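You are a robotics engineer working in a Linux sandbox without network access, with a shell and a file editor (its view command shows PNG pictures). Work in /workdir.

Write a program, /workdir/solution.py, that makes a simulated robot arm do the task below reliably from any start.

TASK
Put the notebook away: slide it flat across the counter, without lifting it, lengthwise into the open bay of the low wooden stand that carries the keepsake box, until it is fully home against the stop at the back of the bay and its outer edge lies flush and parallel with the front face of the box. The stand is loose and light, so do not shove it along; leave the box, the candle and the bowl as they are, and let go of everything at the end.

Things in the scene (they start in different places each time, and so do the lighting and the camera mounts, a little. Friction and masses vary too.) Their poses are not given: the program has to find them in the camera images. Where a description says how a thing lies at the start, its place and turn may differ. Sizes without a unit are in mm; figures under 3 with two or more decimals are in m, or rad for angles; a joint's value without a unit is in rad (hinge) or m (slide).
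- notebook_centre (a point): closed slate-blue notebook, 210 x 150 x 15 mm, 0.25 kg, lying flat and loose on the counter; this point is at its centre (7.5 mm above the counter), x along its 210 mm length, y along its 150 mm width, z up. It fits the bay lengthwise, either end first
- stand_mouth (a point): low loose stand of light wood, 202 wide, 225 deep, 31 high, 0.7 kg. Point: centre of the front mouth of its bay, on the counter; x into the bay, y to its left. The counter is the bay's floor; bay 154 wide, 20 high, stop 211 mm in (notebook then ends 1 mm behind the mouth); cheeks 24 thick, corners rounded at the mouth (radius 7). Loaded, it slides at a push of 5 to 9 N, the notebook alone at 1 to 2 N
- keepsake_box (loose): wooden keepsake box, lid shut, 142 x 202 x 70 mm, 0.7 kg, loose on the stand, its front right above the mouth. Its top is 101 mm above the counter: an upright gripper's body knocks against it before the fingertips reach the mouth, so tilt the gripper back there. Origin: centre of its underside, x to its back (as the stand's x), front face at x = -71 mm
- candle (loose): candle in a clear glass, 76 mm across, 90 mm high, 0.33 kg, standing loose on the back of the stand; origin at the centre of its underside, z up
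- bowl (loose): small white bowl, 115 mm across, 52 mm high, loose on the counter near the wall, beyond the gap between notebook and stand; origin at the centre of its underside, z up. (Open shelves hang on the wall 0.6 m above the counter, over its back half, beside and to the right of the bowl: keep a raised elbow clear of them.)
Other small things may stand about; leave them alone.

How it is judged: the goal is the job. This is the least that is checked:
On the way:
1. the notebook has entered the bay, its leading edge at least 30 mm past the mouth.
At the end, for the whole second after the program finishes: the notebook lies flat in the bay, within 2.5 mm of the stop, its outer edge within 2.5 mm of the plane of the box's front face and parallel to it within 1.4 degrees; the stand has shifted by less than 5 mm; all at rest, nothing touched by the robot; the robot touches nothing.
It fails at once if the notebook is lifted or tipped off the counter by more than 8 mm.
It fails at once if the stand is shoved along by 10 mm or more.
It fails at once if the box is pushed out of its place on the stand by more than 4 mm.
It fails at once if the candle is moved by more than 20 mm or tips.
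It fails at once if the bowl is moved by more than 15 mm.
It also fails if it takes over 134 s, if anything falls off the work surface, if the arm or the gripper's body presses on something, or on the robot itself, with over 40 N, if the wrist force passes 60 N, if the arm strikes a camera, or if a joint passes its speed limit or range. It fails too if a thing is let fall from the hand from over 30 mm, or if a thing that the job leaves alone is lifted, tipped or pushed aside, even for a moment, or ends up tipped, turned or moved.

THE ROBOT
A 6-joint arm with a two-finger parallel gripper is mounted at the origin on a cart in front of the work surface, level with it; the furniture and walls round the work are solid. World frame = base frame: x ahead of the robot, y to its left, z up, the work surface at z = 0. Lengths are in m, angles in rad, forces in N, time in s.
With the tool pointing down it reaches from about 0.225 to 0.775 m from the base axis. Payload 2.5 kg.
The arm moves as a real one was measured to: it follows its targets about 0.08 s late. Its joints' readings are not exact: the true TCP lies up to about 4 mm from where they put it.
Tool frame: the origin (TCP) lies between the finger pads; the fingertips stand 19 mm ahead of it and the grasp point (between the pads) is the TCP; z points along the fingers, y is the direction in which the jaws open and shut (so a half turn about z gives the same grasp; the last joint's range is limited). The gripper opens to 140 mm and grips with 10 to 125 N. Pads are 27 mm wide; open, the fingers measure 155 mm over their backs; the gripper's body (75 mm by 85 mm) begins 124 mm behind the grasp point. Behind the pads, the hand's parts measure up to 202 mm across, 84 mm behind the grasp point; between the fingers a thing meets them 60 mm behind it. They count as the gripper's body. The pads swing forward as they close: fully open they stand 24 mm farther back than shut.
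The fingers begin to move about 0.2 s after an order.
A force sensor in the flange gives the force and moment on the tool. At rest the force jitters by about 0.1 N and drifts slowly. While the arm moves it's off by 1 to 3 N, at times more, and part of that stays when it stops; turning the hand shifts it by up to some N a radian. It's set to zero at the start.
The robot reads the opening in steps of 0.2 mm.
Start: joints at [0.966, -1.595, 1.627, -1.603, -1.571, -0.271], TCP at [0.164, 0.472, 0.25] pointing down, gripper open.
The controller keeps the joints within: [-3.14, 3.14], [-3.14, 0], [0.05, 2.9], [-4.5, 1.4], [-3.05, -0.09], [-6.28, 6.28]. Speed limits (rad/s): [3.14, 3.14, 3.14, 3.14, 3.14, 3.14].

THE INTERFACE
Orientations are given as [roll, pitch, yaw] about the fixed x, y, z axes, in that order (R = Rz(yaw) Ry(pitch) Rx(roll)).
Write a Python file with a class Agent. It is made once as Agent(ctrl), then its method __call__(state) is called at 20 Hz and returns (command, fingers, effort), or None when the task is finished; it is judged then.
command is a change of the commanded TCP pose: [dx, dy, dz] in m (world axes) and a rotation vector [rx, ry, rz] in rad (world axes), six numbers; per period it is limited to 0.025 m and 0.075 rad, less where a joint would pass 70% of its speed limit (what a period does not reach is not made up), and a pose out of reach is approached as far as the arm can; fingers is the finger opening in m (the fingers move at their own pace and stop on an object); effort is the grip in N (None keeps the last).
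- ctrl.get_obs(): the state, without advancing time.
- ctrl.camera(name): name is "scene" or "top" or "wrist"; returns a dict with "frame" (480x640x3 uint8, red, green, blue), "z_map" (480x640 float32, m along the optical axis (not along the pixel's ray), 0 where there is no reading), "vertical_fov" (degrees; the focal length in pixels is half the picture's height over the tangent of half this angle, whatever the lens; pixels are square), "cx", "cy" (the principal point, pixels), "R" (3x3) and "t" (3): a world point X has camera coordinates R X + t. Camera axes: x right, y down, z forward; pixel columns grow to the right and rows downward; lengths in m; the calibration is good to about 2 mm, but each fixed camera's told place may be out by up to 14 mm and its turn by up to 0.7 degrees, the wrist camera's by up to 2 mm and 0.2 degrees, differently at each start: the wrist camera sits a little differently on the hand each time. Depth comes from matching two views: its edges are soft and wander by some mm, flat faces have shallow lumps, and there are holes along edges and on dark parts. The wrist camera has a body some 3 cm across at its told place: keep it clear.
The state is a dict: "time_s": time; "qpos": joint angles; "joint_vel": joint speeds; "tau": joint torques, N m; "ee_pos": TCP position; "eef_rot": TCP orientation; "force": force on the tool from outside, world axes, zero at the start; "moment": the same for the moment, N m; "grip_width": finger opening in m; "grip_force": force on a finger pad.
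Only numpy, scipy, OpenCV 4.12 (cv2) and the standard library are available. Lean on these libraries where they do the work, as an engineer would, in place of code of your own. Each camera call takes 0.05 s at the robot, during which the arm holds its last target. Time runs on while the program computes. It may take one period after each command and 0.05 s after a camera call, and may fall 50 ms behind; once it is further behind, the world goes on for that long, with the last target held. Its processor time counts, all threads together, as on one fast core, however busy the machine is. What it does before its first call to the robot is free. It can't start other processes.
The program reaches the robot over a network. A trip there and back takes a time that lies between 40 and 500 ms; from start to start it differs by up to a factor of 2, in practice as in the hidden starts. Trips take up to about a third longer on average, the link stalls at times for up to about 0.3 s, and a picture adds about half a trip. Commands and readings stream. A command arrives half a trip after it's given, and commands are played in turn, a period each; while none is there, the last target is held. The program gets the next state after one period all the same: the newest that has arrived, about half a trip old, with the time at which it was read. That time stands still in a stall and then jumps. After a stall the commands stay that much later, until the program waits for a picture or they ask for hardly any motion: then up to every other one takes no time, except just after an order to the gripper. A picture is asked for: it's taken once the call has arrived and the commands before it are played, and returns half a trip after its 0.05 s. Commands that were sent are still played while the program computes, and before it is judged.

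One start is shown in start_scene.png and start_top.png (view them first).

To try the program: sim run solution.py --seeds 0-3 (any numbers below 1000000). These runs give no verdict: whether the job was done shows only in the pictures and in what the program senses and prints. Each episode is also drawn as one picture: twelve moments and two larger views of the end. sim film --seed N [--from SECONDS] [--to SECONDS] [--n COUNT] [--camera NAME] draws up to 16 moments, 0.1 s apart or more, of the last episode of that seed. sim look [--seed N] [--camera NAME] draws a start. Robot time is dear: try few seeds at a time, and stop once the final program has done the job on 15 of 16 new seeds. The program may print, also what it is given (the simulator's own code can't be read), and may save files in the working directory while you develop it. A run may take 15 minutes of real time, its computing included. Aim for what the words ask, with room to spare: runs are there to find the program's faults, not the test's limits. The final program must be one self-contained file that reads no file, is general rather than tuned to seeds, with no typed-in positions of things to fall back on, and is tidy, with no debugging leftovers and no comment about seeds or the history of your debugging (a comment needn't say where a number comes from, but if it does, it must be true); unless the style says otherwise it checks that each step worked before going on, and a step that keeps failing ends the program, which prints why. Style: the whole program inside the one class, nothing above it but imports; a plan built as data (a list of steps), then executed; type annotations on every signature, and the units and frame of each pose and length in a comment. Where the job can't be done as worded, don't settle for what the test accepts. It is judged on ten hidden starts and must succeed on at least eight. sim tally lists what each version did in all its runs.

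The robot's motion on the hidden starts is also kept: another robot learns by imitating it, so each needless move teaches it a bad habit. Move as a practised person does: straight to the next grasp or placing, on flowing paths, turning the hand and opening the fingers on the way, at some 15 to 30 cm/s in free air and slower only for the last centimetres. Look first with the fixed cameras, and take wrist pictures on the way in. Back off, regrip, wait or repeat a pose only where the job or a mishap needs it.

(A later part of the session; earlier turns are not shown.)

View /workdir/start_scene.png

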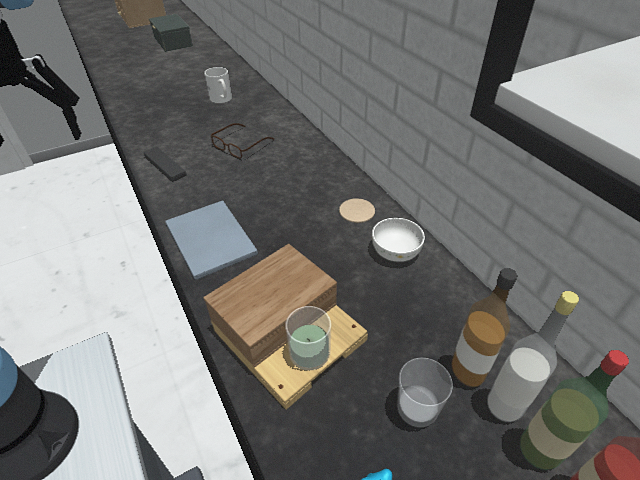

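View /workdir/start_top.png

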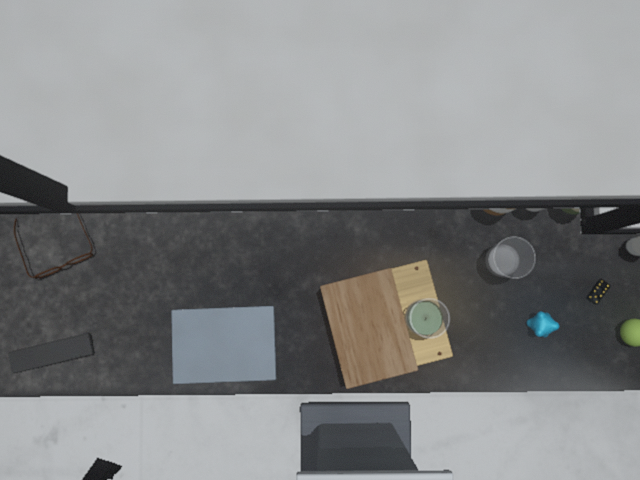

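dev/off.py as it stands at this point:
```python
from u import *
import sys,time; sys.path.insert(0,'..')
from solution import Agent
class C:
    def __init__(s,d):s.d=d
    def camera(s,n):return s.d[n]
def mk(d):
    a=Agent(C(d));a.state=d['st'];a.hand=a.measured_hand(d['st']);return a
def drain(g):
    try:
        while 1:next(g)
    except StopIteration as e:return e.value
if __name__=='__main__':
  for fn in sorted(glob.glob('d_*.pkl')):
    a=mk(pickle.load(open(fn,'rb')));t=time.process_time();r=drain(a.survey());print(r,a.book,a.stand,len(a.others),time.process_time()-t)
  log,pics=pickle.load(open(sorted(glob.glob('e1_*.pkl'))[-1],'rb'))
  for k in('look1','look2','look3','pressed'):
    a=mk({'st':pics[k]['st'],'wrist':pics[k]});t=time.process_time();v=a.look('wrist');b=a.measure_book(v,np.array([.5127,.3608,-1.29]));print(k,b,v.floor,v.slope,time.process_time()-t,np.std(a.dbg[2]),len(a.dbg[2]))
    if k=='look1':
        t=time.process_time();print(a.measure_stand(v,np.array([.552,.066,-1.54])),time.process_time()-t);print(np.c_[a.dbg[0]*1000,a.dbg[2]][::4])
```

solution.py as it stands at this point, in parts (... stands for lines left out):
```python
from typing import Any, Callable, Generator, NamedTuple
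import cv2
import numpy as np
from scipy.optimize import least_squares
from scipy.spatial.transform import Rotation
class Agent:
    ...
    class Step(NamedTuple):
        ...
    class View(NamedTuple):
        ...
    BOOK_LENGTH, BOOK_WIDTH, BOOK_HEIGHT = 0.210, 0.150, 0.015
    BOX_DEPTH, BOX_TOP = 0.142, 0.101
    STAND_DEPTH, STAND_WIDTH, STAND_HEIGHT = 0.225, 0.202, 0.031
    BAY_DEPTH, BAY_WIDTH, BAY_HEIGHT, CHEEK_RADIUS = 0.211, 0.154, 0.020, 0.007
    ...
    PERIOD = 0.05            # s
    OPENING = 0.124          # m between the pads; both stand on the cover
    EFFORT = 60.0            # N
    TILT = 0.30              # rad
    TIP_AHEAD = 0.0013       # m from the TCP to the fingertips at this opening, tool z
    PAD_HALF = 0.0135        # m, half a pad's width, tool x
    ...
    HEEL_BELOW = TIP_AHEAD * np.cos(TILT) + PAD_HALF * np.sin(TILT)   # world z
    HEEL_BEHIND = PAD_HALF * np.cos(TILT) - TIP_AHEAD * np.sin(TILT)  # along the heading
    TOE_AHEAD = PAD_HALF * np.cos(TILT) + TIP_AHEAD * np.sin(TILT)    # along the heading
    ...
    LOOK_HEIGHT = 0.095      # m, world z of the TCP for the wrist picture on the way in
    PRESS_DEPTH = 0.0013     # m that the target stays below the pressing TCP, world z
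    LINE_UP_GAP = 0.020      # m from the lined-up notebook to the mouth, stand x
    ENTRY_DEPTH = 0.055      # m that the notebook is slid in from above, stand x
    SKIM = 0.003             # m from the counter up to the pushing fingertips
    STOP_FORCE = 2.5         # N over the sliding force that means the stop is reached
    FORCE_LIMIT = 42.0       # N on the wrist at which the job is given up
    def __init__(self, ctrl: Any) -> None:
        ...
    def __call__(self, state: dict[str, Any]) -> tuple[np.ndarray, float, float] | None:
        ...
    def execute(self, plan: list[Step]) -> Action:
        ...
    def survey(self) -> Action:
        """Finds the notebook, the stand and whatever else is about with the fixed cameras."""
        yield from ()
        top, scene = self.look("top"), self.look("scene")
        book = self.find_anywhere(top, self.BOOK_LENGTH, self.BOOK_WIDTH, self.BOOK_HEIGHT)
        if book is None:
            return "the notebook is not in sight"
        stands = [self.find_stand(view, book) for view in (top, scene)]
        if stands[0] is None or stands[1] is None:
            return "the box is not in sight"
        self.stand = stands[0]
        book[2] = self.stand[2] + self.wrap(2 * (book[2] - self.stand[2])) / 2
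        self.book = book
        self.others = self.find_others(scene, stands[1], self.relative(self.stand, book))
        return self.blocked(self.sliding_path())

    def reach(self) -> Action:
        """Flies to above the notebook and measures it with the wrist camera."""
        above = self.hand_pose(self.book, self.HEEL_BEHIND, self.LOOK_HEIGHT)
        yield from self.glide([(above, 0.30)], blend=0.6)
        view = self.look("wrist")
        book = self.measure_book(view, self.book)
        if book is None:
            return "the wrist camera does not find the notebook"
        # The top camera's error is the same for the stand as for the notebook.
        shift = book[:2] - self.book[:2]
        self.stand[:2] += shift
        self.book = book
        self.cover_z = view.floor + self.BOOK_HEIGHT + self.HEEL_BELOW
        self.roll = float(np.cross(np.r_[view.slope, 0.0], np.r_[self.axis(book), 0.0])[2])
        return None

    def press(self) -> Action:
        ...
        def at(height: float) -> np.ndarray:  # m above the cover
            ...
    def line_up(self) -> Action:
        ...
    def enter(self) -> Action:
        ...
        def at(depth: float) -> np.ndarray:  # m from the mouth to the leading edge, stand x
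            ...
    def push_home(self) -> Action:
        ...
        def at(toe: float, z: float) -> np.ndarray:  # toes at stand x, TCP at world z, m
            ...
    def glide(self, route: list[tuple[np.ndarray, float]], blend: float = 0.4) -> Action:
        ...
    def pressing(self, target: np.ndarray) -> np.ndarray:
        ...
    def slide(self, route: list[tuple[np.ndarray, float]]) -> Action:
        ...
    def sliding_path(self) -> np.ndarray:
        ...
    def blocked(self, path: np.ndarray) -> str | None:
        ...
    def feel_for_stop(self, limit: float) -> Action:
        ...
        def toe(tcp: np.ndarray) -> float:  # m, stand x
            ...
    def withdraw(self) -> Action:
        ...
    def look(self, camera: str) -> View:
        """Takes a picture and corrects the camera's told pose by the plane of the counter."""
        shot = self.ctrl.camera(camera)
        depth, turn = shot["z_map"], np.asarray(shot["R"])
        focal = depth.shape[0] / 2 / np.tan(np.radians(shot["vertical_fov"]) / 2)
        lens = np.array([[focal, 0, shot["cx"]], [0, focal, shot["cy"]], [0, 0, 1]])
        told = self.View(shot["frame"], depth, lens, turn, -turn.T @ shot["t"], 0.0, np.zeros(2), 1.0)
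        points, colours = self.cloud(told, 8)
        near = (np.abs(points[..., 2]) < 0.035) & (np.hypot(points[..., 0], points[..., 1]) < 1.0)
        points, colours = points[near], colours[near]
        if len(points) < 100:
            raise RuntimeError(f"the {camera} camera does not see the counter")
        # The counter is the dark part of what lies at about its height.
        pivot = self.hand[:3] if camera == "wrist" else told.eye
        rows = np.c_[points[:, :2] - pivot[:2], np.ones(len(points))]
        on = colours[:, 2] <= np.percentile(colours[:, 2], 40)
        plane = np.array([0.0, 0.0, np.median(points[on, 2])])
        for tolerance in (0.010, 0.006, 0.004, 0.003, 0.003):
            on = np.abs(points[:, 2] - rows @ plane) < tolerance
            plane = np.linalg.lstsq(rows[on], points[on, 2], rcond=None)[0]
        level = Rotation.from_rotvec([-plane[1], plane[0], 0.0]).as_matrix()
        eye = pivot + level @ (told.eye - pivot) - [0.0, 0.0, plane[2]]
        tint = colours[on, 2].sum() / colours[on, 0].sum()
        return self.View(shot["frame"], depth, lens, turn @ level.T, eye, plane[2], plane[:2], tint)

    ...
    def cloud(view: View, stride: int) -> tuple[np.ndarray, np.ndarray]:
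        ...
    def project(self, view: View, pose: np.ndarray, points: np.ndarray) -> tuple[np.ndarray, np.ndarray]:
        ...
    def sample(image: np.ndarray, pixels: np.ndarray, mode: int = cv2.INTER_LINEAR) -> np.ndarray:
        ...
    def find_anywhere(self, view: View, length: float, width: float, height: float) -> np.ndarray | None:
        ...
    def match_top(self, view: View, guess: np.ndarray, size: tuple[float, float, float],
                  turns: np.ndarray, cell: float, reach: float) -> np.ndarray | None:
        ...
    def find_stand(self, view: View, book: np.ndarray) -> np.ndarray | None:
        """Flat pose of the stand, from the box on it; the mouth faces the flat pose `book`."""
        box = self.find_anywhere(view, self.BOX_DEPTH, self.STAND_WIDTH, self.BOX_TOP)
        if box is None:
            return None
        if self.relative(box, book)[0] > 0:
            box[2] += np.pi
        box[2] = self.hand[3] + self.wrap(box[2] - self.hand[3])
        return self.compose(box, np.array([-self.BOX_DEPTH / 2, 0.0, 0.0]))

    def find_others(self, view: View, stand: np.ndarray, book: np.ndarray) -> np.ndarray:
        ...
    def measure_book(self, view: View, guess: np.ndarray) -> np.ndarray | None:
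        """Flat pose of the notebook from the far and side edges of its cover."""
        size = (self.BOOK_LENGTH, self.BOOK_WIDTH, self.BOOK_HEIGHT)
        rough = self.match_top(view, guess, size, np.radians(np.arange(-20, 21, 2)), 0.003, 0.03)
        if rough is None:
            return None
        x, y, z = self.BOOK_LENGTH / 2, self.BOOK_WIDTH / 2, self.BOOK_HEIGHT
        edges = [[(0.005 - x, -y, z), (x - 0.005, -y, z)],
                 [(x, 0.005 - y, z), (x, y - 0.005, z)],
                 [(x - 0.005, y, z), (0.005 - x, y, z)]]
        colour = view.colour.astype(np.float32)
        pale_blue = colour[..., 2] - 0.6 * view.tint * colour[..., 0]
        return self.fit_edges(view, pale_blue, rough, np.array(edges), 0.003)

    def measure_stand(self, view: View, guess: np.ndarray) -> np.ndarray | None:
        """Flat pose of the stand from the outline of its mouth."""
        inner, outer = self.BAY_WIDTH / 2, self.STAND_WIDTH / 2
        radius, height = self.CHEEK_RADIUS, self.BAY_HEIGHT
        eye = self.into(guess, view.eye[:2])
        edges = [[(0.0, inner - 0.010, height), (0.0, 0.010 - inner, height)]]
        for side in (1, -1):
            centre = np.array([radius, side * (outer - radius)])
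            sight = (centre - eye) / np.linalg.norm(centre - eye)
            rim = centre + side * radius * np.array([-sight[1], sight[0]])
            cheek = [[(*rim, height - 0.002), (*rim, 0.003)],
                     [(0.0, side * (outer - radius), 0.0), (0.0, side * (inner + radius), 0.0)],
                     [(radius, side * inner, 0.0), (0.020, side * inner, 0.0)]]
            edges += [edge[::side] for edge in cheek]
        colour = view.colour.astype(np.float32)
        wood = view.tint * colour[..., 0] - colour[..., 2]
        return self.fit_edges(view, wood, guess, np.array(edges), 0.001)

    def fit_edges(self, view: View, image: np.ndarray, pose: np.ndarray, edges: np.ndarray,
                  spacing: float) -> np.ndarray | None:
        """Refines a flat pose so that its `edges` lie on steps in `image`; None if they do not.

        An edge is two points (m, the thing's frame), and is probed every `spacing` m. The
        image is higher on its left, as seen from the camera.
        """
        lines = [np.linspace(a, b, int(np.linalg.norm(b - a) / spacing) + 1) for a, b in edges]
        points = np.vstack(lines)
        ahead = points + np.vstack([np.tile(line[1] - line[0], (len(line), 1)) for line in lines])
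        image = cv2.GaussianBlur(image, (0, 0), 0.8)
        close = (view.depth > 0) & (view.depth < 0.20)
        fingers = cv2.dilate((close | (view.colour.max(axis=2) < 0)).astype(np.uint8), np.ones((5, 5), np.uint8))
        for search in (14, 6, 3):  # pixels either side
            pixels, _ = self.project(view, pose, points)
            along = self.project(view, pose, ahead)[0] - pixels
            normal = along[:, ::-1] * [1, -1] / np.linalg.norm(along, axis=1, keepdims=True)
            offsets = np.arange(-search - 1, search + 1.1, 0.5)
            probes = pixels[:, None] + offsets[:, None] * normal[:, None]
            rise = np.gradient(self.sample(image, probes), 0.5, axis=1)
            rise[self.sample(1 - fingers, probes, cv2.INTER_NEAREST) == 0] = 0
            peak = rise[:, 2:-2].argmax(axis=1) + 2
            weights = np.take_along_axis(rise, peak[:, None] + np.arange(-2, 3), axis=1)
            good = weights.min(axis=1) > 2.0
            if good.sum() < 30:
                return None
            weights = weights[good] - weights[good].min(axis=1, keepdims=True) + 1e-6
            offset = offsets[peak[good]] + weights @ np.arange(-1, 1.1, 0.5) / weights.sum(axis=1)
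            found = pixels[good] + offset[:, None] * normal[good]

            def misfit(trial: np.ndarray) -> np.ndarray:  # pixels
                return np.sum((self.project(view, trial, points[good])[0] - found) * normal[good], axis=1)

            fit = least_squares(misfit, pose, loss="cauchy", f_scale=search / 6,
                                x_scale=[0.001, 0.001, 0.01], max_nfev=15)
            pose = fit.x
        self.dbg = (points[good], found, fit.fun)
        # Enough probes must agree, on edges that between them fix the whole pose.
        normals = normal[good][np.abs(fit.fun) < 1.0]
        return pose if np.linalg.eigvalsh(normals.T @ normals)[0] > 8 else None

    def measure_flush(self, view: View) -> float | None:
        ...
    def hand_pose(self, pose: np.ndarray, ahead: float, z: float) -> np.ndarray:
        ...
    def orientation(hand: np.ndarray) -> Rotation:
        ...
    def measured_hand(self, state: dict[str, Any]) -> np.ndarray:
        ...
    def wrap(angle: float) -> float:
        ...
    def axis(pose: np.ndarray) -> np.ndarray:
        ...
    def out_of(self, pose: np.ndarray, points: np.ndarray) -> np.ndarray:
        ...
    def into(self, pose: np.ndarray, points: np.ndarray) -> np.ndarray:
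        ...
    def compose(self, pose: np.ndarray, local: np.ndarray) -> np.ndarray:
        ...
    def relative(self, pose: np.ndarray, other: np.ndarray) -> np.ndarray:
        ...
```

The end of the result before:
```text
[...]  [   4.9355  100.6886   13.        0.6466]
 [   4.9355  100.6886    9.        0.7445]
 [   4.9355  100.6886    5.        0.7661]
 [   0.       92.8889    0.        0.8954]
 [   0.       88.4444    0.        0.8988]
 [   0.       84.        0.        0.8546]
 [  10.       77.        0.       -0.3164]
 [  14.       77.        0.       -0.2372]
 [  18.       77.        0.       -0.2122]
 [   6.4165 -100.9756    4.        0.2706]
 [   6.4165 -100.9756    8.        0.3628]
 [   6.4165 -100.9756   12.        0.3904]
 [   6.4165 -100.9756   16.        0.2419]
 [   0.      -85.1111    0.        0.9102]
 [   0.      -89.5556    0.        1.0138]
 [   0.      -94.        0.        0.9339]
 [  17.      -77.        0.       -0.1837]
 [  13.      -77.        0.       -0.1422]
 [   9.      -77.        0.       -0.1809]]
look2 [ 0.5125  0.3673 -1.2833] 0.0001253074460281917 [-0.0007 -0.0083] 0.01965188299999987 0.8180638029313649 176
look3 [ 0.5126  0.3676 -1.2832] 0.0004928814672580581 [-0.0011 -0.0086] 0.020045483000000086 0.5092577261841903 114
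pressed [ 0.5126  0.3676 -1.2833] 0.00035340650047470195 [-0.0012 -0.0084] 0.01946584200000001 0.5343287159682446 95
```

```bash
cd /workdir; python3 - <<'E'
s=open('solution.py').read()
def rep(a,b):
    global s
    assert s.count(a)==1,a
    s=s.replace(a,b)
rep('''        book = self.find_anywhere(top, self.BOOK_LENGTH, self.BOOK_WIDTH, self.BOOK_HEIGHT)
        if book is None:
''','''        book = self.find_anywhere(top, self.BOOK_LENGTH, self.BOOK_WIDTH, self.BOOK_HEIGHT)
        if book is None:
''')
rep('''        book[2] = self.stand[2] + self.wrap(2 * (book[2] - self.stand[2])) / 2
        self.book = book
        self.others = self.find_others(scene, stands[1], self.relative(self.stand, book))
''','''        book[2] = self.stand[2] + self.wrap(2 * (book[2] - self.stand[2])) / 2
        book = self.measure_book(top, book)
        if book is None:
            return "the notebook's edges do not show"
        self.book = book
        self.others = self.find_others(scene, stands[1], self.relative(self.stand, book))
''')
rep('''        return self.compose(box, np.array([-self.BOX_DEPTH / 2, 0.0, 0.0]))
''','''        rough = self.compose(box, np.array([-self.BOX_DEPTH / 2, 0.0, 0.0]))
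        # A face turned to the camera is outlined by its lower edge, any other by its upper one.
        eye, y, x = self.into(rough, view.eye[:2]), self.STAND_WIDTH / 2, self.BOX_DEPTH - 0.010
        front = self.BAY_HEIGHT if eye[0] < 0 else self.BOX_TOP
        left, right = (0.0 if side * eye[1] > y else self.BOX_TOP for side in (1, -1))
        edges = [[(x, y, left), (0.010, y, left)],
                 [(0.0, y - 0.010, front), (0.0, 0.010 - y, front)],
                 [(0.010, -y, right), (x, -y, right)]]
        return self.fit_edges(view, self.woodiness(view), rough, np.array(edges), 0.003)
''')
rep('''        colour = view.colour.astype(np.float32)
        wood = view.tint * colour[..., 0] - colour[..., 2]
        return self.fit_edges(view, wood, guess, np.array(edges), 0.001)
''','''        return self.fit_edges(view, self.woodiness(view), guess, np.array(edges), 0.001)

    @staticmethod
    def woodiness(view: View) -> np.ndarray:
        """An image that is high on wood and near zero on the counter, lit or in shadow."""
        colour = view.colour.astype(np.float32)
        return view.tint * colour[..., 0] - colour[..., 2]
''')
rep('''        close = (view.depth > 0) & (view.depth < 0.20)
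        fingers = cv2.dilate((close | (view.colour.max(axis=2) < 0)).astype(np.uint8), np.ones((5, 5), np.uint8))
''','''        nearest = cv2.erode(np.where(view.depth > 0, view.depth, np.float32(10)), np.ones((7, 7)))
''')
rep("pixels, _ = self.project(view, pose, points)","pixels, depths = self.project(view, pose, points)")
rep("            rise[self.sample(1 - fingers, probes, cv2.INTER_NEAREST) == 0] = 0\n","            hidden = self.sample(nearest, probes, cv2.INTER_NEAREST) < 0.85 * depths[:, None]\n            rise[hidden] = 0\n")
rep("tint = colours[on, 2].sum() / colours[on, 0].sum()","tint = float(colours[on, 2].sum() / colours[on, 0].sum())")
open('solution.py','w').write(s)
E
cat > dev/dbg.py <<'E'
import sys; sys.path.insert(0,'/workdir')
import pickle, time, numpy as np
import solution
np.set_printoptions(precision=2,suppress=True,linewidth=150)
class Ctl:
    def __init__(s,c,a): s.c=c;s.a=a
    def get_obs(s): return s.c.get_obs()
    def camera(s,n):
        r=s.c.camera(n);a=s.a;a.pics.append(dict(name=n,shot=r,tag=a.tag,hand=a.hand.copy(),book=a.book.copy(),stand=a.stand.copy(),st=s.c.get_obs()));return r
def mm(p): return np.r_[p[:2]*1000,np.degrees(p[2])]
class Agent(solution.Agent):
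    def __init__(s,c):
        s.pics=[];s.log=[];s.tag='';super().__init__(Ctl(c,s))
    def __call__(s,st):
        r=super().__call__(st);s.log.append((s.tag,s.hand.copy(),st,s.stand.copy()))
        if r is None: pickle.dump((s.log,s.pics),open('/workdir/dev/r_%d.pkl'%int(time.time()*1000),'wb'));print('t_end',st['time_s'],int(time.time()*1000))
        return r
    def survey(s): s.tag='survey';r=yield from super().survey();print('start rel',mm(s.relative(s.stand,s.book)),'stand',mm(s.stand));return r
    def reach(s): s.tag='reach';r=yield from super().reach();s.pz=s.cover_z;return r
    def press(s): s.tag='press';r=yield from super().press();print('cover err mm %.2f roll mrad %.1f'%((s.cover_z-s.pz)*1000,s.roll*1000));return r
    def line_up(s):
        s.tag='line';s0=s.stand.copy();r=yield from super().line_up()
        g=np.array([-s.LINE_UP_GAP-.105,0,0]);print('slip',mm(s.relative(s.compose(s0,g),s.book)),'stand upd',mm(s.relative(s0,s.stand)),'rel',mm(s.relative(s.stand,s.book)));return r
    def enter(s): s.tag='enter';return (yield from super().enter())
    def push_home(s): s.tag='push';return (yield from super().push_home())
    def feel_for_stop(s,l):
        s.tag='feel';r=yield from super().feel_for_stop(l)
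        print('stop at toe %.2f cmd %.2f'%tuple((s.into(s.stand,p[:2])[0]+s.TOE_AHEAD)*1000 for p in(s.state['ee_pos'],s.hand)));return r
    def withdraw(s): s.tag='out';return (yield from super().withdraw())
    def measure_flush(s,v):
        r=super().measure_flush(v);t=s.measure_stand(v,s.stand);print('proud',r and round(r*1000,2),'stand moved',None if t is None else mm(s.relative(s.stand,t)));return r
E
cd dev; python3 off.py | head -9; python3 off.py | tail -3
```

```text
None [ 0.5966  0.349  -1.5865] [ 0.5386  0.0809 -1.1133] 6197 0.07046144199999993
None [ 0.6002  0.2978 -1.3571] [ 0.4202  0.0776 -1.2996] 5950 0.062021461999999916
None [ 0.5197  0.3706 -1.2942] [ 0.551   0.0651 -1.5508] 5537 0.06726963799999996
None [ 0.4643  0.3844 -1.3253] [ 0.5861  0.0631 -1.6806] 4583 0.06741393800000006
None [ 0.5816  0.2949 -1.5053] [ 0.4207  0.0182 -1.4702] 5282 0.06651808700000017
None [ 0.5029  0.2942 -1.3823] [ 0.5415  0.1488 -1.4757] 6469 0.06563280599999999
look1 [ 0.5125  0.3671 -1.2837] -0.0002930939130388731 [-0.0006 -0.0085] 0.012789684999999995 0.11128450789230701 181
[ 0.5472  0.0575 -1.5418] 0.008156739999999996
[[   0.       67.       20.       -0.123 ]
look2 [ 0.5125  0.3673 -1.2827] 0.0001253074460281917 [-0.0007 -0.0083] 0.012251184999999998 0.22467262156780402 158
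look3 [ 0.5126  0.3676 -1.2831] 0.0004928814672580581 [-0.0011 -0.0086] 0.01199146399999984 0.49720252050122393 111
pressed [ 0.5126  0.3676 -1.2835] 0.00035340650047470195 [-0.0012 -0.0084] 0.012769715000000126 0.575196086240072 108
```

```bash
cd /workdir; python3 - <<'E'
s=open('solution.py').read()
a='''        shift = book[:2] - self.book[:2]
        self.stand[:2] += shift
'''
assert a in s
s=s.replace(a,'''        self.stand = self.compose(book, self.relative(self.book, self.stand))
''')
open('solution.py','w').write(s)
E
sim run dev/dbg.py --seeds 0
```

```text
seed 0: ran (16.54 s, 0.07 s of it while the program computed)
  peaks (forces smoothed over 0.04 s; joint_speed as a share of its limit): {'wrist_N': 17.08, 'joint_speed': 0.27}
  printed:
    start rel [-306.04  -25.19   14.7 ] stand [550.96  65.14 -88.85]
    cover err mm -0.21 roll mrad 3.7
    slip [-1.73  0.69  0.34] stand upd [ 4.17 -2.32 -0.48] rel [-130.91    1.92    0.82]
    stop at toe -3.31 cmd -2.10
    proud 0.12 stand moved None
    Done: the notebook is home.
    t_end 14.375 1799215427540
seed 0 drawn, picture: /workdir/pics/film_8_0.png
1 run
```

View /workdir/pics/film_8_0.png

```bash
cd /workdir/dev; cat > v2.py <<'E'
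from off import *
np.set_printoptions(precision=2,suppress=True,linewidth=170)
fns=sorted(glob.glob('r_*.pkl'));fn=fns[-1] if len(sys.argv)<3 else 'r_%s.pkl'%sys.argv[2]
log,pics=pickle.load(open(fn,'rb'));a=Agent(None)
for i,(tag,h,st,stand) in enumerate(log):
    if tag in sys.argv[1].split(',') and (i%2==0 or tag=='feel'):
        f=a.into(np.r_[0,0,stand[2]],st['force'][:2])
        print(tag,'%.2f'%st['time_s'],'cmd',np.r_[a.into(stand,h[:2])+[a.TOE_AHEAD,0],h[2]]*1000,'ee',np.r_[a.into(stand,st['ee_pos'][:2])+[a.TOE_AHEAD,0],st['ee_pos'][2]]*1000,'F',np.r_[f,st['force'][2]].round(1),'g',round(st['grip_force'],2),st['grip_width'])
im=[p['shot']['frame'][...,::-1] for p in pics if p['name']=='wrist']
cv2.imwrite('../m.png',np.hstack(im))
E
python3 v2.py press,line,enter,push,feel,out
```

View /workdir/m.png

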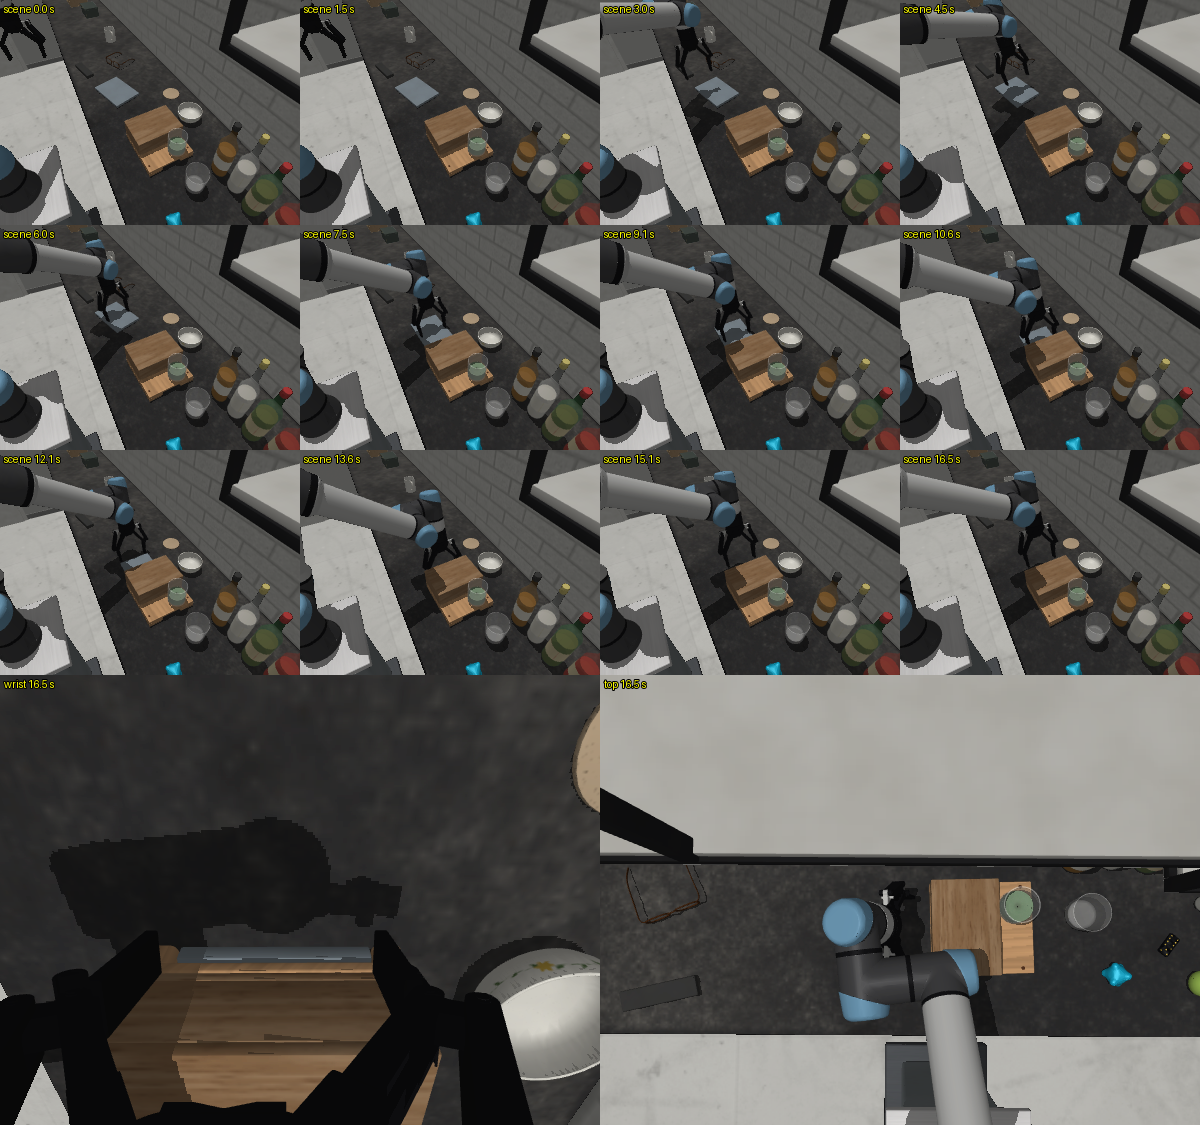

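```text
press 3.88 cmd [-283.57  -14.61   93.93] ee [-283.62  -14.49   95.  ] F [ 0.6 -5.7 -2.7] g 0.0 0.12397
press 3.99 cmd [-283.31  -15.27   88.09] ee [-283.62  -14.5    95.  ] F [ 0.2 -5.5 -2.8] g 0.0 0.12397
press 4.08 cmd [-282.78  -16.61   76.19] ee [-283.62  -14.49   95.  ] F [ 0.6 -5.8 -2.8] g 0.0 0.12397
press 4.19 cmd [-282.13  -18.27   61.5 ] ee [-283.62  -14.49   94.99] F [ 0.6 -5.9 -2.8] g 0.0 0.12397
press 4.28 cmd [-281.48  -19.93   46.8 ] ee [-283.62  -14.49   95.  ] F [ 0.5 -5.6 -3. ] g 0.0 0.12397
press 4.39 cmd [-280.95  -21.25   34.51] ee [-283.62  -14.53   94.4 ] F [ 0.6 -5.9 -2.9] g 0.0 0.12397
press 4.48 cmd [-280.7   -21.9    27.25] ee [-283.55  -14.78   91.58] F [ 0.3 -5.2 -1.7] g 0.0 0.12397
press 4.59 cmd [-280.65  -22.01   23.89] ee [-283.16  -15.77   81.96] F [ 0.9 -4.7 -2.3] g 0.0 0.12397
press 4.67 cmd [-280.65  -22.01   21.57] ee [-282.62  -17.1    70.67] F [ 1.3 -5.2 -2.4] g 0.0 0.12397
press 4.78 cmd [-280.65  -22.01   20.06] ee [-281.85  -19.     54.62] F [ 1.4 -5.7 -2.8] g 0.0 0.12397
press 4.89 cmd [-280.65  -22.01   19.56] ee [-281.15  -20.75   39.76] F [ 0.8 -5.  -2.8] g 0.0 0.12397
press 4.98 cmd [-280.65  -22.01   19.52] ee [-280.74  -21.76   30.72] F [ 1.2 -4.8 -2.9] g 0.0 0.12397
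press 5.09 cmd [-280.65  -22.01   19.52] ee [-280.62  -22.06   25.21] F [ 0.9 -5.3 -3. ] g 0.0 0.12397
press 5.18 cmd [-280.65  -22.01   19.52] ee [-280.63  -22.06   22.72] F [ 1.6 -5.6 -2.4] g 0.0 0.12397
press 5.27 cmd [-280.65  -22.01   19.22] ee [-280.64  -22.04   21.04] F [ 1.6 -5.  -2.2] g 0.0 0.12397
press 5.38 cmd [-280.65  -22.01   18.9 ] ee [-280.68  -21.88   20.07] F [ 1.3 -7.4  3.8] g 3.06 0.12397
press 5.48 cmd [-280.65  -22.01   18.81] ee [-280.69  -21.84   20.03] F [ 1.7 -8.   4.3] g 3.34 0.12397
line 5.59 cmd [-279.8   -21.91   18.78] ee [-280.7   -21.85   20.05] F [ 1.8 -8.3  3.9] g 3.25 0.12397
line 5.67 cmd [-275.13  -21.34   18.77] ee [-280.7   -21.84   20.05] F [ 1.8 -7.8  4.1] g 3.23 0.12397
line 5.79 cmd [-265.61  -20.19   18.73] ee [-280.71  -21.83   19.97] F [ 2.3 -8.5  5.9] g 4.0 0.12397
line 5.88 cmd [-253.85  -18.76   18.63] ee [-280.71  -21.77   19.81] F [  2.4 -10.    9.1] g 5.77 0.12397
line 5.97 cmd [-241.94  -17.31   18.56] ee [-280.73  -21.76   19.78] F [  2.6 -10.4   9.9] g 6.12 0.12397
line 6.08 cmd [-230.03  -15.87   18.51] ee [-280.51  -21.7    19.76] F [ -0.  -10.5   9.8] g 6.27 0.12397
line 6.18 cmd [-218.11  -14.42   18.49] ee [-278.64  -21.25   19.79] F [-4.2 -6.4  7.7] g 4.89 0.12397
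line 6.29 cmd [-206.2   -12.98   18.47] ee [-270.88  -20.2    19.74] F [-3.7 -6.4  7.4] g 4.81 0.12397
line 6.38 cmd [-194.29  -11.53   18.44] ee [-261.93  -19.04   19.71] F [-4.  -4.9  7.2] g 5.08 0.12397
line 6.49 cmd [-182.38  -10.09   18.41] ee [-248.11  -17.3    19.67] F [-4.2 -6.4  7.6] g 5.4 0.12397
line 6.58 cmd [-170.46   -8.65   18.38] ee [-238.17  -16.05   19.64] F [-4.4 -6.1  8.5] g 5.57 0.12397
line 6.69 cmd [-158.55   -7.2    18.35] ee [-224.27  -14.34   19.61] F [-4.8 -3.8  9. ] g 5.7 0.12397
line 6.79 cmd [-146.64   -5.76   18.32] ee [-212.35  -12.88   19.59] F [-4.3 -5.7  8.8] g 5.79 0.12397
line 6.89 cmd [-134.73   -4.31   18.31] ee [-200.43  -11.42   19.58] F [-4.5 -5.  10.8] g 5.92 0.12397
line 6.98 cmd [-122.81   -2.87   18.28] ee [-189.51  -10.08   19.56] F [-5.1 -5.1  9.7] g 6.07 0.12397
line 7.09 cmd [-111.43   -1.48   18.26] ee [-176.59   -8.49   19.54] F [-5.8 -5.6 10.5] g 6.25 0.12397
line 7.19 cmd [-103.14   -0.48   18.24] ee [-164.68   -7.03   19.52] F [-5.8 -4.6 10.7] g 6.41 0.12397
line 7.27 cmd [-99.69  -0.06  18.22] ee [-155.75   -5.93   19.5 ] F [-6.1 -5.2 10.4] g 6.5 0.12397
line 7.38 cmd [-99.21   0.    18.2 ] ee [-141.84   -4.23   19.48] F [-5.4 -4.3 10.9] g 6.64 0.12397
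enter 8.16 cmd [-103.1     1.31   18.19] ee [-104.13    2.28   19.46] F [-5.9 -3.7 12.4] g 7.46 0.12397
enter 8.27 cmd [-101.54    1.15   18.17] ee [-104.14    2.27   19.45] F [-6.2 -3.8 12.5] g 7.46 0.12397
enter 8.36 cmd [-98.36   0.81  18.17] ee [-104.13    2.28   19.46] F [-5.8 -3.8 12.4] g 7.46 0.12397
enter 8.47 cmd [-94.44   0.39  18.16] ee [-104.13    2.28   19.46] F [-6.  -3.9 12.6] g 7.46 0.12397
enter 8.57 cmd [-90.46  -0.03  18.16] ee [-104.13    2.28   19.46] F [-6.1 -3.7 12.5] g 7.47 0.12397
enter 8.66 cmd [-86.48  -0.43  18.16] ee [-104.06    2.27   19.45] F [-7.3 -3.8 12.2] g 7.51 0.12397
enter 8.78 cmd [-82.49  -0.69  18.16] ee [-102.63    2.2    19.46] F [-6.3 -1.8 11.9] g 7.28 0.12397
enter 8.87 cmd [-78.5   -0.77  18.16] ee [-100.64    2.03   19.46] F [-6.5 -2.9 11.6] g 7.22 0.12397
enter 8.97 cmd [-74.42  -0.78  18.16] ee [-96.96   1.65  19.46] F [-4.9 -2.7 12.4] g 7.25 0.12397
enter 9.07 cmd [-69.22  -0.78  18.16] ee [-93.32   1.27  19.45] F [-5.2 -3.4 11.9] g 7.26 0.12397
enter 9.18 cmd [-61.59  -0.78  18.15] ee [-88.98   0.83  19.45] F [-6.  -2.6 12.3] g 7.29 0.12397
enter 9.28 cmd [-52.02  -0.78  18.15] ee [-85.     0.49  19.44] F [-6.3 -2.8 13.1] g 7.35 0.12397
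enter 9.37 cmd [-42.02  -0.78  18.14] ee [-81.35   0.33  19.44] F [-6.4 -2.3 12. ] g 7.42 0.12397
enter 9.45 cmd [-32.5   -0.78  18.14] ee [-78.01   0.28  19.43] F [-6.3 -3.3 12.4] g 7.48 0.12397
enter 9.57 cmd [-25.64  -0.78  18.12] ee [-72.36   0.23  19.39] F [-6.4 -3.2 12.2] g 7.47 0.12397
enter 9.68 cmd [-22.85  -0.78  18.1 ] ee [-65.84   0.24  19.38] F [-5.3 -3.1 12.8] g 7.32 0.12397
enter 9.78 cmd [-22.48  -0.78  18.08] ee [-58.22   0.24  19.36] F [-6.6 -3.3 12.2] g 7.34 0.12397
push 9.87 cmd [-22.48  -0.78  18.66] ee [-50.45   0.25  19.35] F [-6.3 -3.6 11.9] g 7.4 0.12397
push 9.97 cmd [-22.68  -0.78  21.73] ee [-40.57   0.25  19.34] F [-5.8 -4.5 11.6] g 7.45 0.12397
push 10.06 cmd [-26.17  -0.76  27.04] ee [-32.22   0.24  19.33] F [-6.9 -2.6 12.6] g 7.48 0.12397
push 10.17 cmd [-37.98  -0.7   31.27] ee [-25.62   0.3   19.36] F [-6.4 -3.1 13. ] g 7.87 0.12397
push 10.28 cmd [-57.45  -0.59  33.23] ee [-23.32   0.29  19.36] F [-5.5 -3.1 13.3] g 7.95 0.12397
push 10.37 cmd [-79.32  -0.48  34.44] ee [-22.97   0.16  19.58] F [-3.1 -1.6  6. ] g 4.35 0.12397
push 10.47 cmd [-101.29   -0.37   35.63] ee [-22.76  -0.72  21.01] F [-0.  -2.5 -3.4] g 0.0 0.12397
push 10.56 cmd [-123.26   -0.25   36.81] ee [-23.91  -0.78  24.3 ] F [ 0.9 -3.1 -2.9] g 0.0 0.12397
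push 10.68 cmd [-144.74   -0.14   37.77] ee [-32.21  -0.7   29.48] F [ 2.2 -3.  -1.5] g 0.0 0.12397
push 10.76 cmd [-161.65   -0.05   36.6 ] ee [-45.23  -0.52  32.12] F [ 2.2 -4.3 -1.2] g 0.0 0.12397
push 10.87 cmd [-169.62   -0.01   31.3 ] ee [-67.58  -0.4   33.83] F [ 1.5 -4.2 -2.6] g 0.0 0.12397
push 10.97 cmd [-171.     -0.     22.94] ee [-89.54  -0.31  35.03] F [ 0.3 -2.5 -2.9] g 0.0 0.12397
push 11.07 cmd [-170.53   -0.     14.64] ee [-113.36   -0.2    36.3 ] F [ 0.4 -3.6 -3.9] g 0.0 0.12397
push 11.18 cmd [-168.12   -0.      9.25] ee [-135.15   -0.08   37.4 ] F [ 0.  -4.5 -2.9] g 0.0 0.12397
push 11.28 cmd [-163.3     0.      7.49] ee [-154.46    0.08   37.37] F [-0.4 -4.3 -1.9] g 0.0 0.12397
push 11.38 cmd [-156.93   -0.      7.38] ee [-166.59    0.17   33.99] F [ 0.  -3.3 -1.9] g 0.0 0.12397
push 11.47 cmd [-148.24   -0.      7.38] ee [-170.68    0.1    26.88] F [-0.  -3.  -3.8] g 0.0 0.12397
push 11.57 cmd [-136.29   -0.      7.38] ee [-170.89   -0.01   18.98] F [-0.2 -3.3 -2.8] g 0.0 0.12397
push 11.67 cmd [-122.54   -0.      7.38] ee [-169.51   -0.12   11.85] F [ 0.6 -3.4 -2.6] g 0.0 0.12397
push 11.76 cmd [-108.54   -0.      7.38] ee [-166.31   -0.16    8.35] F [ 0.5 -3.2 -2.4] g 0.0 0.12397
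push 11.86 cmd [-94.54  -0.     7.38] ee [-160.91   -0.09    7.35] F [ 0.2 -3.5 -2.5] g 0.0 0.12397
push 11.95 cmd [-80.54   0.     7.38] ee [-154.45   -0.01    7.34] F [-1.9 -2.1 -2.9] g 1.06 0.12397
push 12.07 cmd [-66.54  -0.     7.38] ee [-141.91    0.01    7.36] F [-1.4 -2.8 -2.9] g 0.33 0.12397
push 12.18 cmd [-52.54   0.     7.38] ee [-128.85    0.01    7.35] F [-0.5 -3.1 -3.7] g 0.31 0.12397
push 12.24 cmd [-38.54  -0.     7.38] ee [-119.59    0.01    7.35] F [-1.2 -3.2 -2.7] g 0.29 0.12397
push 12.37 cmd [-25.32   0.     7.38] ee [-102.08    0.01    7.36] F [-0.9 -3.1 -3.2] g 0.28 0.12397
push 12.47 cmd [-15.63  -0.     7.38] ee [-88.06   0.01   7.35] F [-1.6 -3.5 -2.5] g 0.27 0.12397
push 12.54 cmd [-10.4    0.     7.38] ee [-77.56   0.     7.35] F [-1.1 -3.1 -2.6] g 0.28 0.12397
push 12.68 cmd [-7.28 -0.    7.38] ee [-58.9    0.     7.34] F [-0.1 -3.6 -3.3] g 0.27 0.12397
push 12.76 cmd [-4.76 -0.    7.38] ee [-47.23   0.     7.34] F [-0.7 -3.4 -2.4] g 0.27 0.12397
push 12.87 cmd [-3.36  0.    7.38] ee [-32.32   0.     7.34] F [ 0.1 -3.7 -2.9] g 0.26 0.12397
push 12.97 cmd [-3.01  0.    7.38] ee [-19.82  -0.03   7.33] F [ 0.8 -2.4 -2.5] g 0.24 0.12397
feel 13.07 cmd [-3.    0.    7.38] ee [-12.62   0.01   7.37] F [-0.2 -2.3 -2.8] g 0.25 0.12397
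feel 13.12 cmd [-3.    0.    7.38] ee [-10.41  -0.     7.37] F [-0.2 -3.4 -2.3] g 0.28 0.12397
feel 13.17 cmd [-3.    0.    7.38] ee [-8.96 -0.02  7.36] F [-0.6 -3.6 -2.4] g 0.29 0.12397
feel 13.21 cmd [-3.    0.    7.38] ee [-7.69 -0.02  7.35] F [-0.1 -3.  -2.6] g 0.3 0.12397
feel 13.28 cmd [-3.    0.    7.38] ee [-5.9  -0.02  7.35] F [ 0.  -3.5 -3.6] g 0.29 0.12397
feel 13.30 cmd [-3.    0.    7.38] ee [-5.33 -0.02  7.35] F [ 0.5 -3.2 -3.4] g 0.29 0.12397
feel 13.38 cmd [-2.7   0.    7.38] ee [-3.99 -0.03  7.35] F [-0.3 -3.5 -2.9] g 0.29 0.12397
feel 13.43 cmd [-2.4   0.    7.38] ee [-3.48 -0.03  7.35] F [-1.2 -3.9 -2.6] g 0.66 0.12397
feel 13.46 cmd [-2.1   0.    7.38] ee [-3.37 -0.04  7.32] F [-2.1 -4.3 -2.6] g 1.04 0.12397
out 13.57 cmd [-2.51  0.    7.79] ee [-3.31 -0.06  7.3 ] F [-2.6 -4.6 -2.4] g 1.26 0.12397
out 13.66 cmd [-4.79  0.   10.25] ee [-3.31 -0.06  7.31] F [-2.4 -4.1 -2.3] g 1.23 0.12397
out 13.78 cmd [-9.92  0.   17.18] ee [-3.31 -0.06  7.31] F [-2.5 -4.4 -2.4] g 1.22 0.12397
out 13.88 cmd [-17.2    0.    29.37] ee [-3.24 -0.06  7.3 ] F [-3.4 -4.6 -2. ] g 1.58 0.12397
out 13.97 cmd [-25.26   0.    44.57] ee [-2.96 -0.09  7.27] F [-5.1 -5.7 -0.8] g 2.48 0.12397
out 14.07 cmd [-32.25   0.    58.03] ee [-2.87 -0.18  7.37] F [-4.1 -4.9 -3.1] g 1.87 0.12397
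out 14.16 cmd [-36.1    0.    65.46] ee [-3.48 -0.22  8.42] F [ 0.  -3.7 -2.9] g 0.03 0.12397
out 14.28 cmd [-37.06   0.    67.31] ee [-7.47 -0.2  13.67] F [ 1.2 -3.3 -3.6] g 0.0 0.12397
out 14.38 cmd [-37.1    0.    67.38] ee [-13.83  -0.19  23.51] F [ 1.5 -3.1 -2.8] g 0.0 0.12397
```

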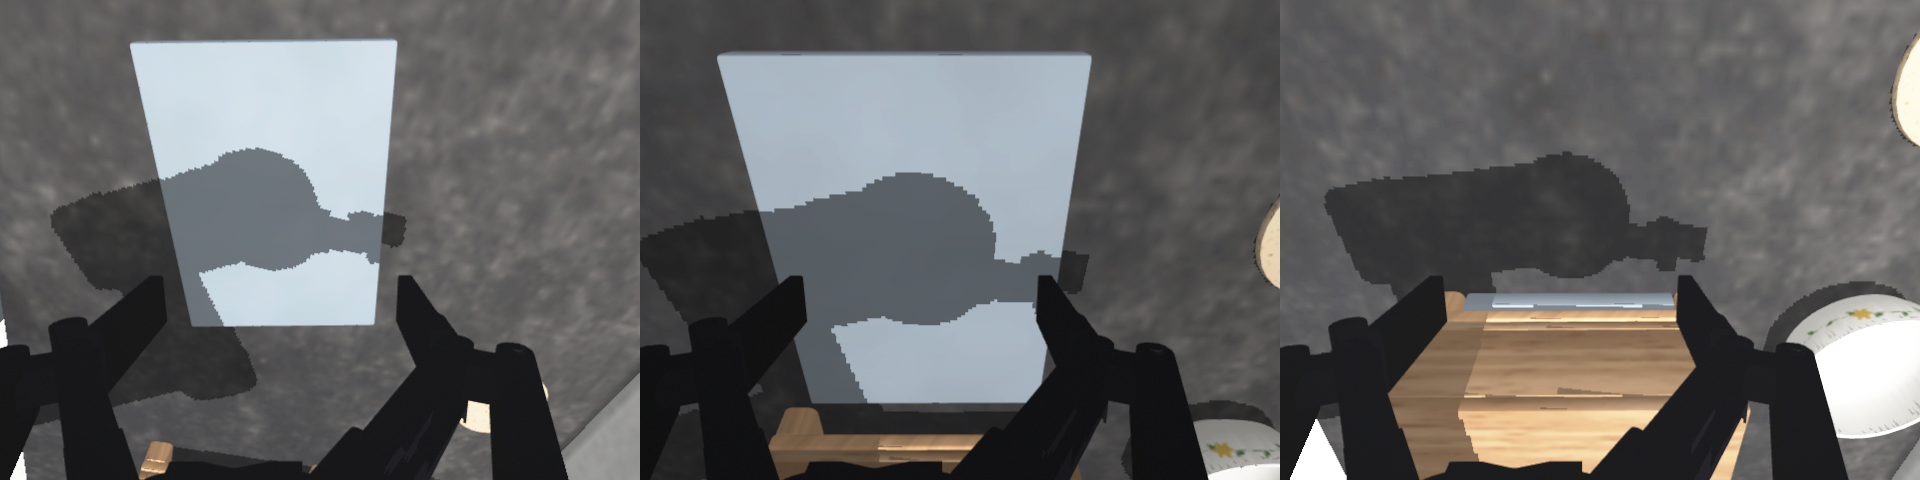

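```bash
cd /workdir/dev; cat > v3.py <<'E'
from off import *
np.set_printoptions(precision=2,suppress=True,linewidth=170)
fn=sorted(glob.glob('r_*.pkl'))[-1]
log,pics=pickle.load(open(fn,'rb'));stand=log[-1][3]
W=[p for p in pics if p['name']=='wrist'];out=[]
for p in W[1:]:
    a=Agent(C({'wrist':p['shot']}));a.hand=p['hand'];v=a.look('wrist')
    P=a.cloud(v,1)[0].reshape(-1,3);xy=a.into(stand,P[:,:2]);z=P[:,2]
    for lo,hi in((-.045,.045),(-.096,-.082)):
      print([(k,round(np.median(xy[m,0])*1000,1)) for k in list(range(2,40,3))+[45,55,70] if (m:=(xy[:,1]>lo)&(xy[:,1]<hi)&(abs(xy[:,0])<.012)&(abs(z-k/1000)<.0015)).sum()>10].__repr__().replace('np.float64',''))
    if p is W[1]:
        a.measure_stand(v,stand);pt,f,r=a.dbg
        for name,m in(('deck',(pt[:,2]==.02)),('base',(pt[:,2]==0)&(pt[:,0]==0)),('inner',(pt[:,2]==0)&(pt[:,0]>0)),('rim',(pt[:,2]>0)&(pt[:,2]<.02))):print(name,m.sum(),np.median(r[m]))
    im=cv2.resize(p['shot']['frame'][...,::-1],None,fx=6,fy=6,interpolation=cv2.INTER_CUBIC)
    for q in [(0,y,zz) for y in np.arange(-.101,.102,.006) for zz in(0,.02,.031)]+[(x,-.077,0) for x in np.arange(0,.03,.003)]+[(x,-.101,0) for x in np.arange(0,.03,.003)]:
        u=a.project(v,stand,np.array([q]))[0][0];cv2.circle(im,tuple(((u+.5)*6-.5).round().astype(int).tolist()),2,(0,0,255),-1)
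    u=a.project(v,stand,np.array([[0,-.101,.015]]))[0][0].astype(int)*6
    out.append(im[u[1]-250:u[1]+250,u[0]-150:u[0]+1500])
cv2.imwrite('../m.png',np.vstack(out))
E
python3 v3.py
```

View /workdir/m.png

```text
[(2, (-1.4)), (5, (-11.0)), (11, (11.0)), (14, (8.9)), (17, (4.8)), (20, (1.2)), (23, (-1.5)), (26, (-1.9)), (29, (-1.4)), (32, (-0.6)), (35, (-0.7)), (38, (-1.4)), (45, (-9.2))]
[(2, (-1.9)), (5, (-1.4)), (8, (-1.5)), (11, (-1.5)), (14, (-1.9)), (17, (-1.3)), (20, (-0.6)), (23, (-0.7)), (26, (-0.8)), (29, (-0.5)), (32, (-0.1)), (35, (-0.3)), (38, (-0.4)), (45, (-0.5))]
deck 103 -0.10680839722216642
base 10 1.2122363037629702
inner 14 0.8306661581249293
rim 16 0.24346184875794236
[(2, (-2.6)), (5, (-1.5)), (8, (-1.5)), (11, (-1.5)), (14, (-0.7)), (17, (0.3)), (20, (-0.9)), (23, (-2.0)), (26, (-2.3)), (29, (-2.0)), (32, (-1.5)), (35, (-1.4)), (38, (-1.3)), (45, (-1.4)), (55, (-1.6)), (70, (-1.2))]
[(2, (-3.2)), (5, (-2.8)), (8, (-2.3)), (11, (-2.0)), (14, (-2.0)), (17, (-3.0)), (70, (-1.7))]
```

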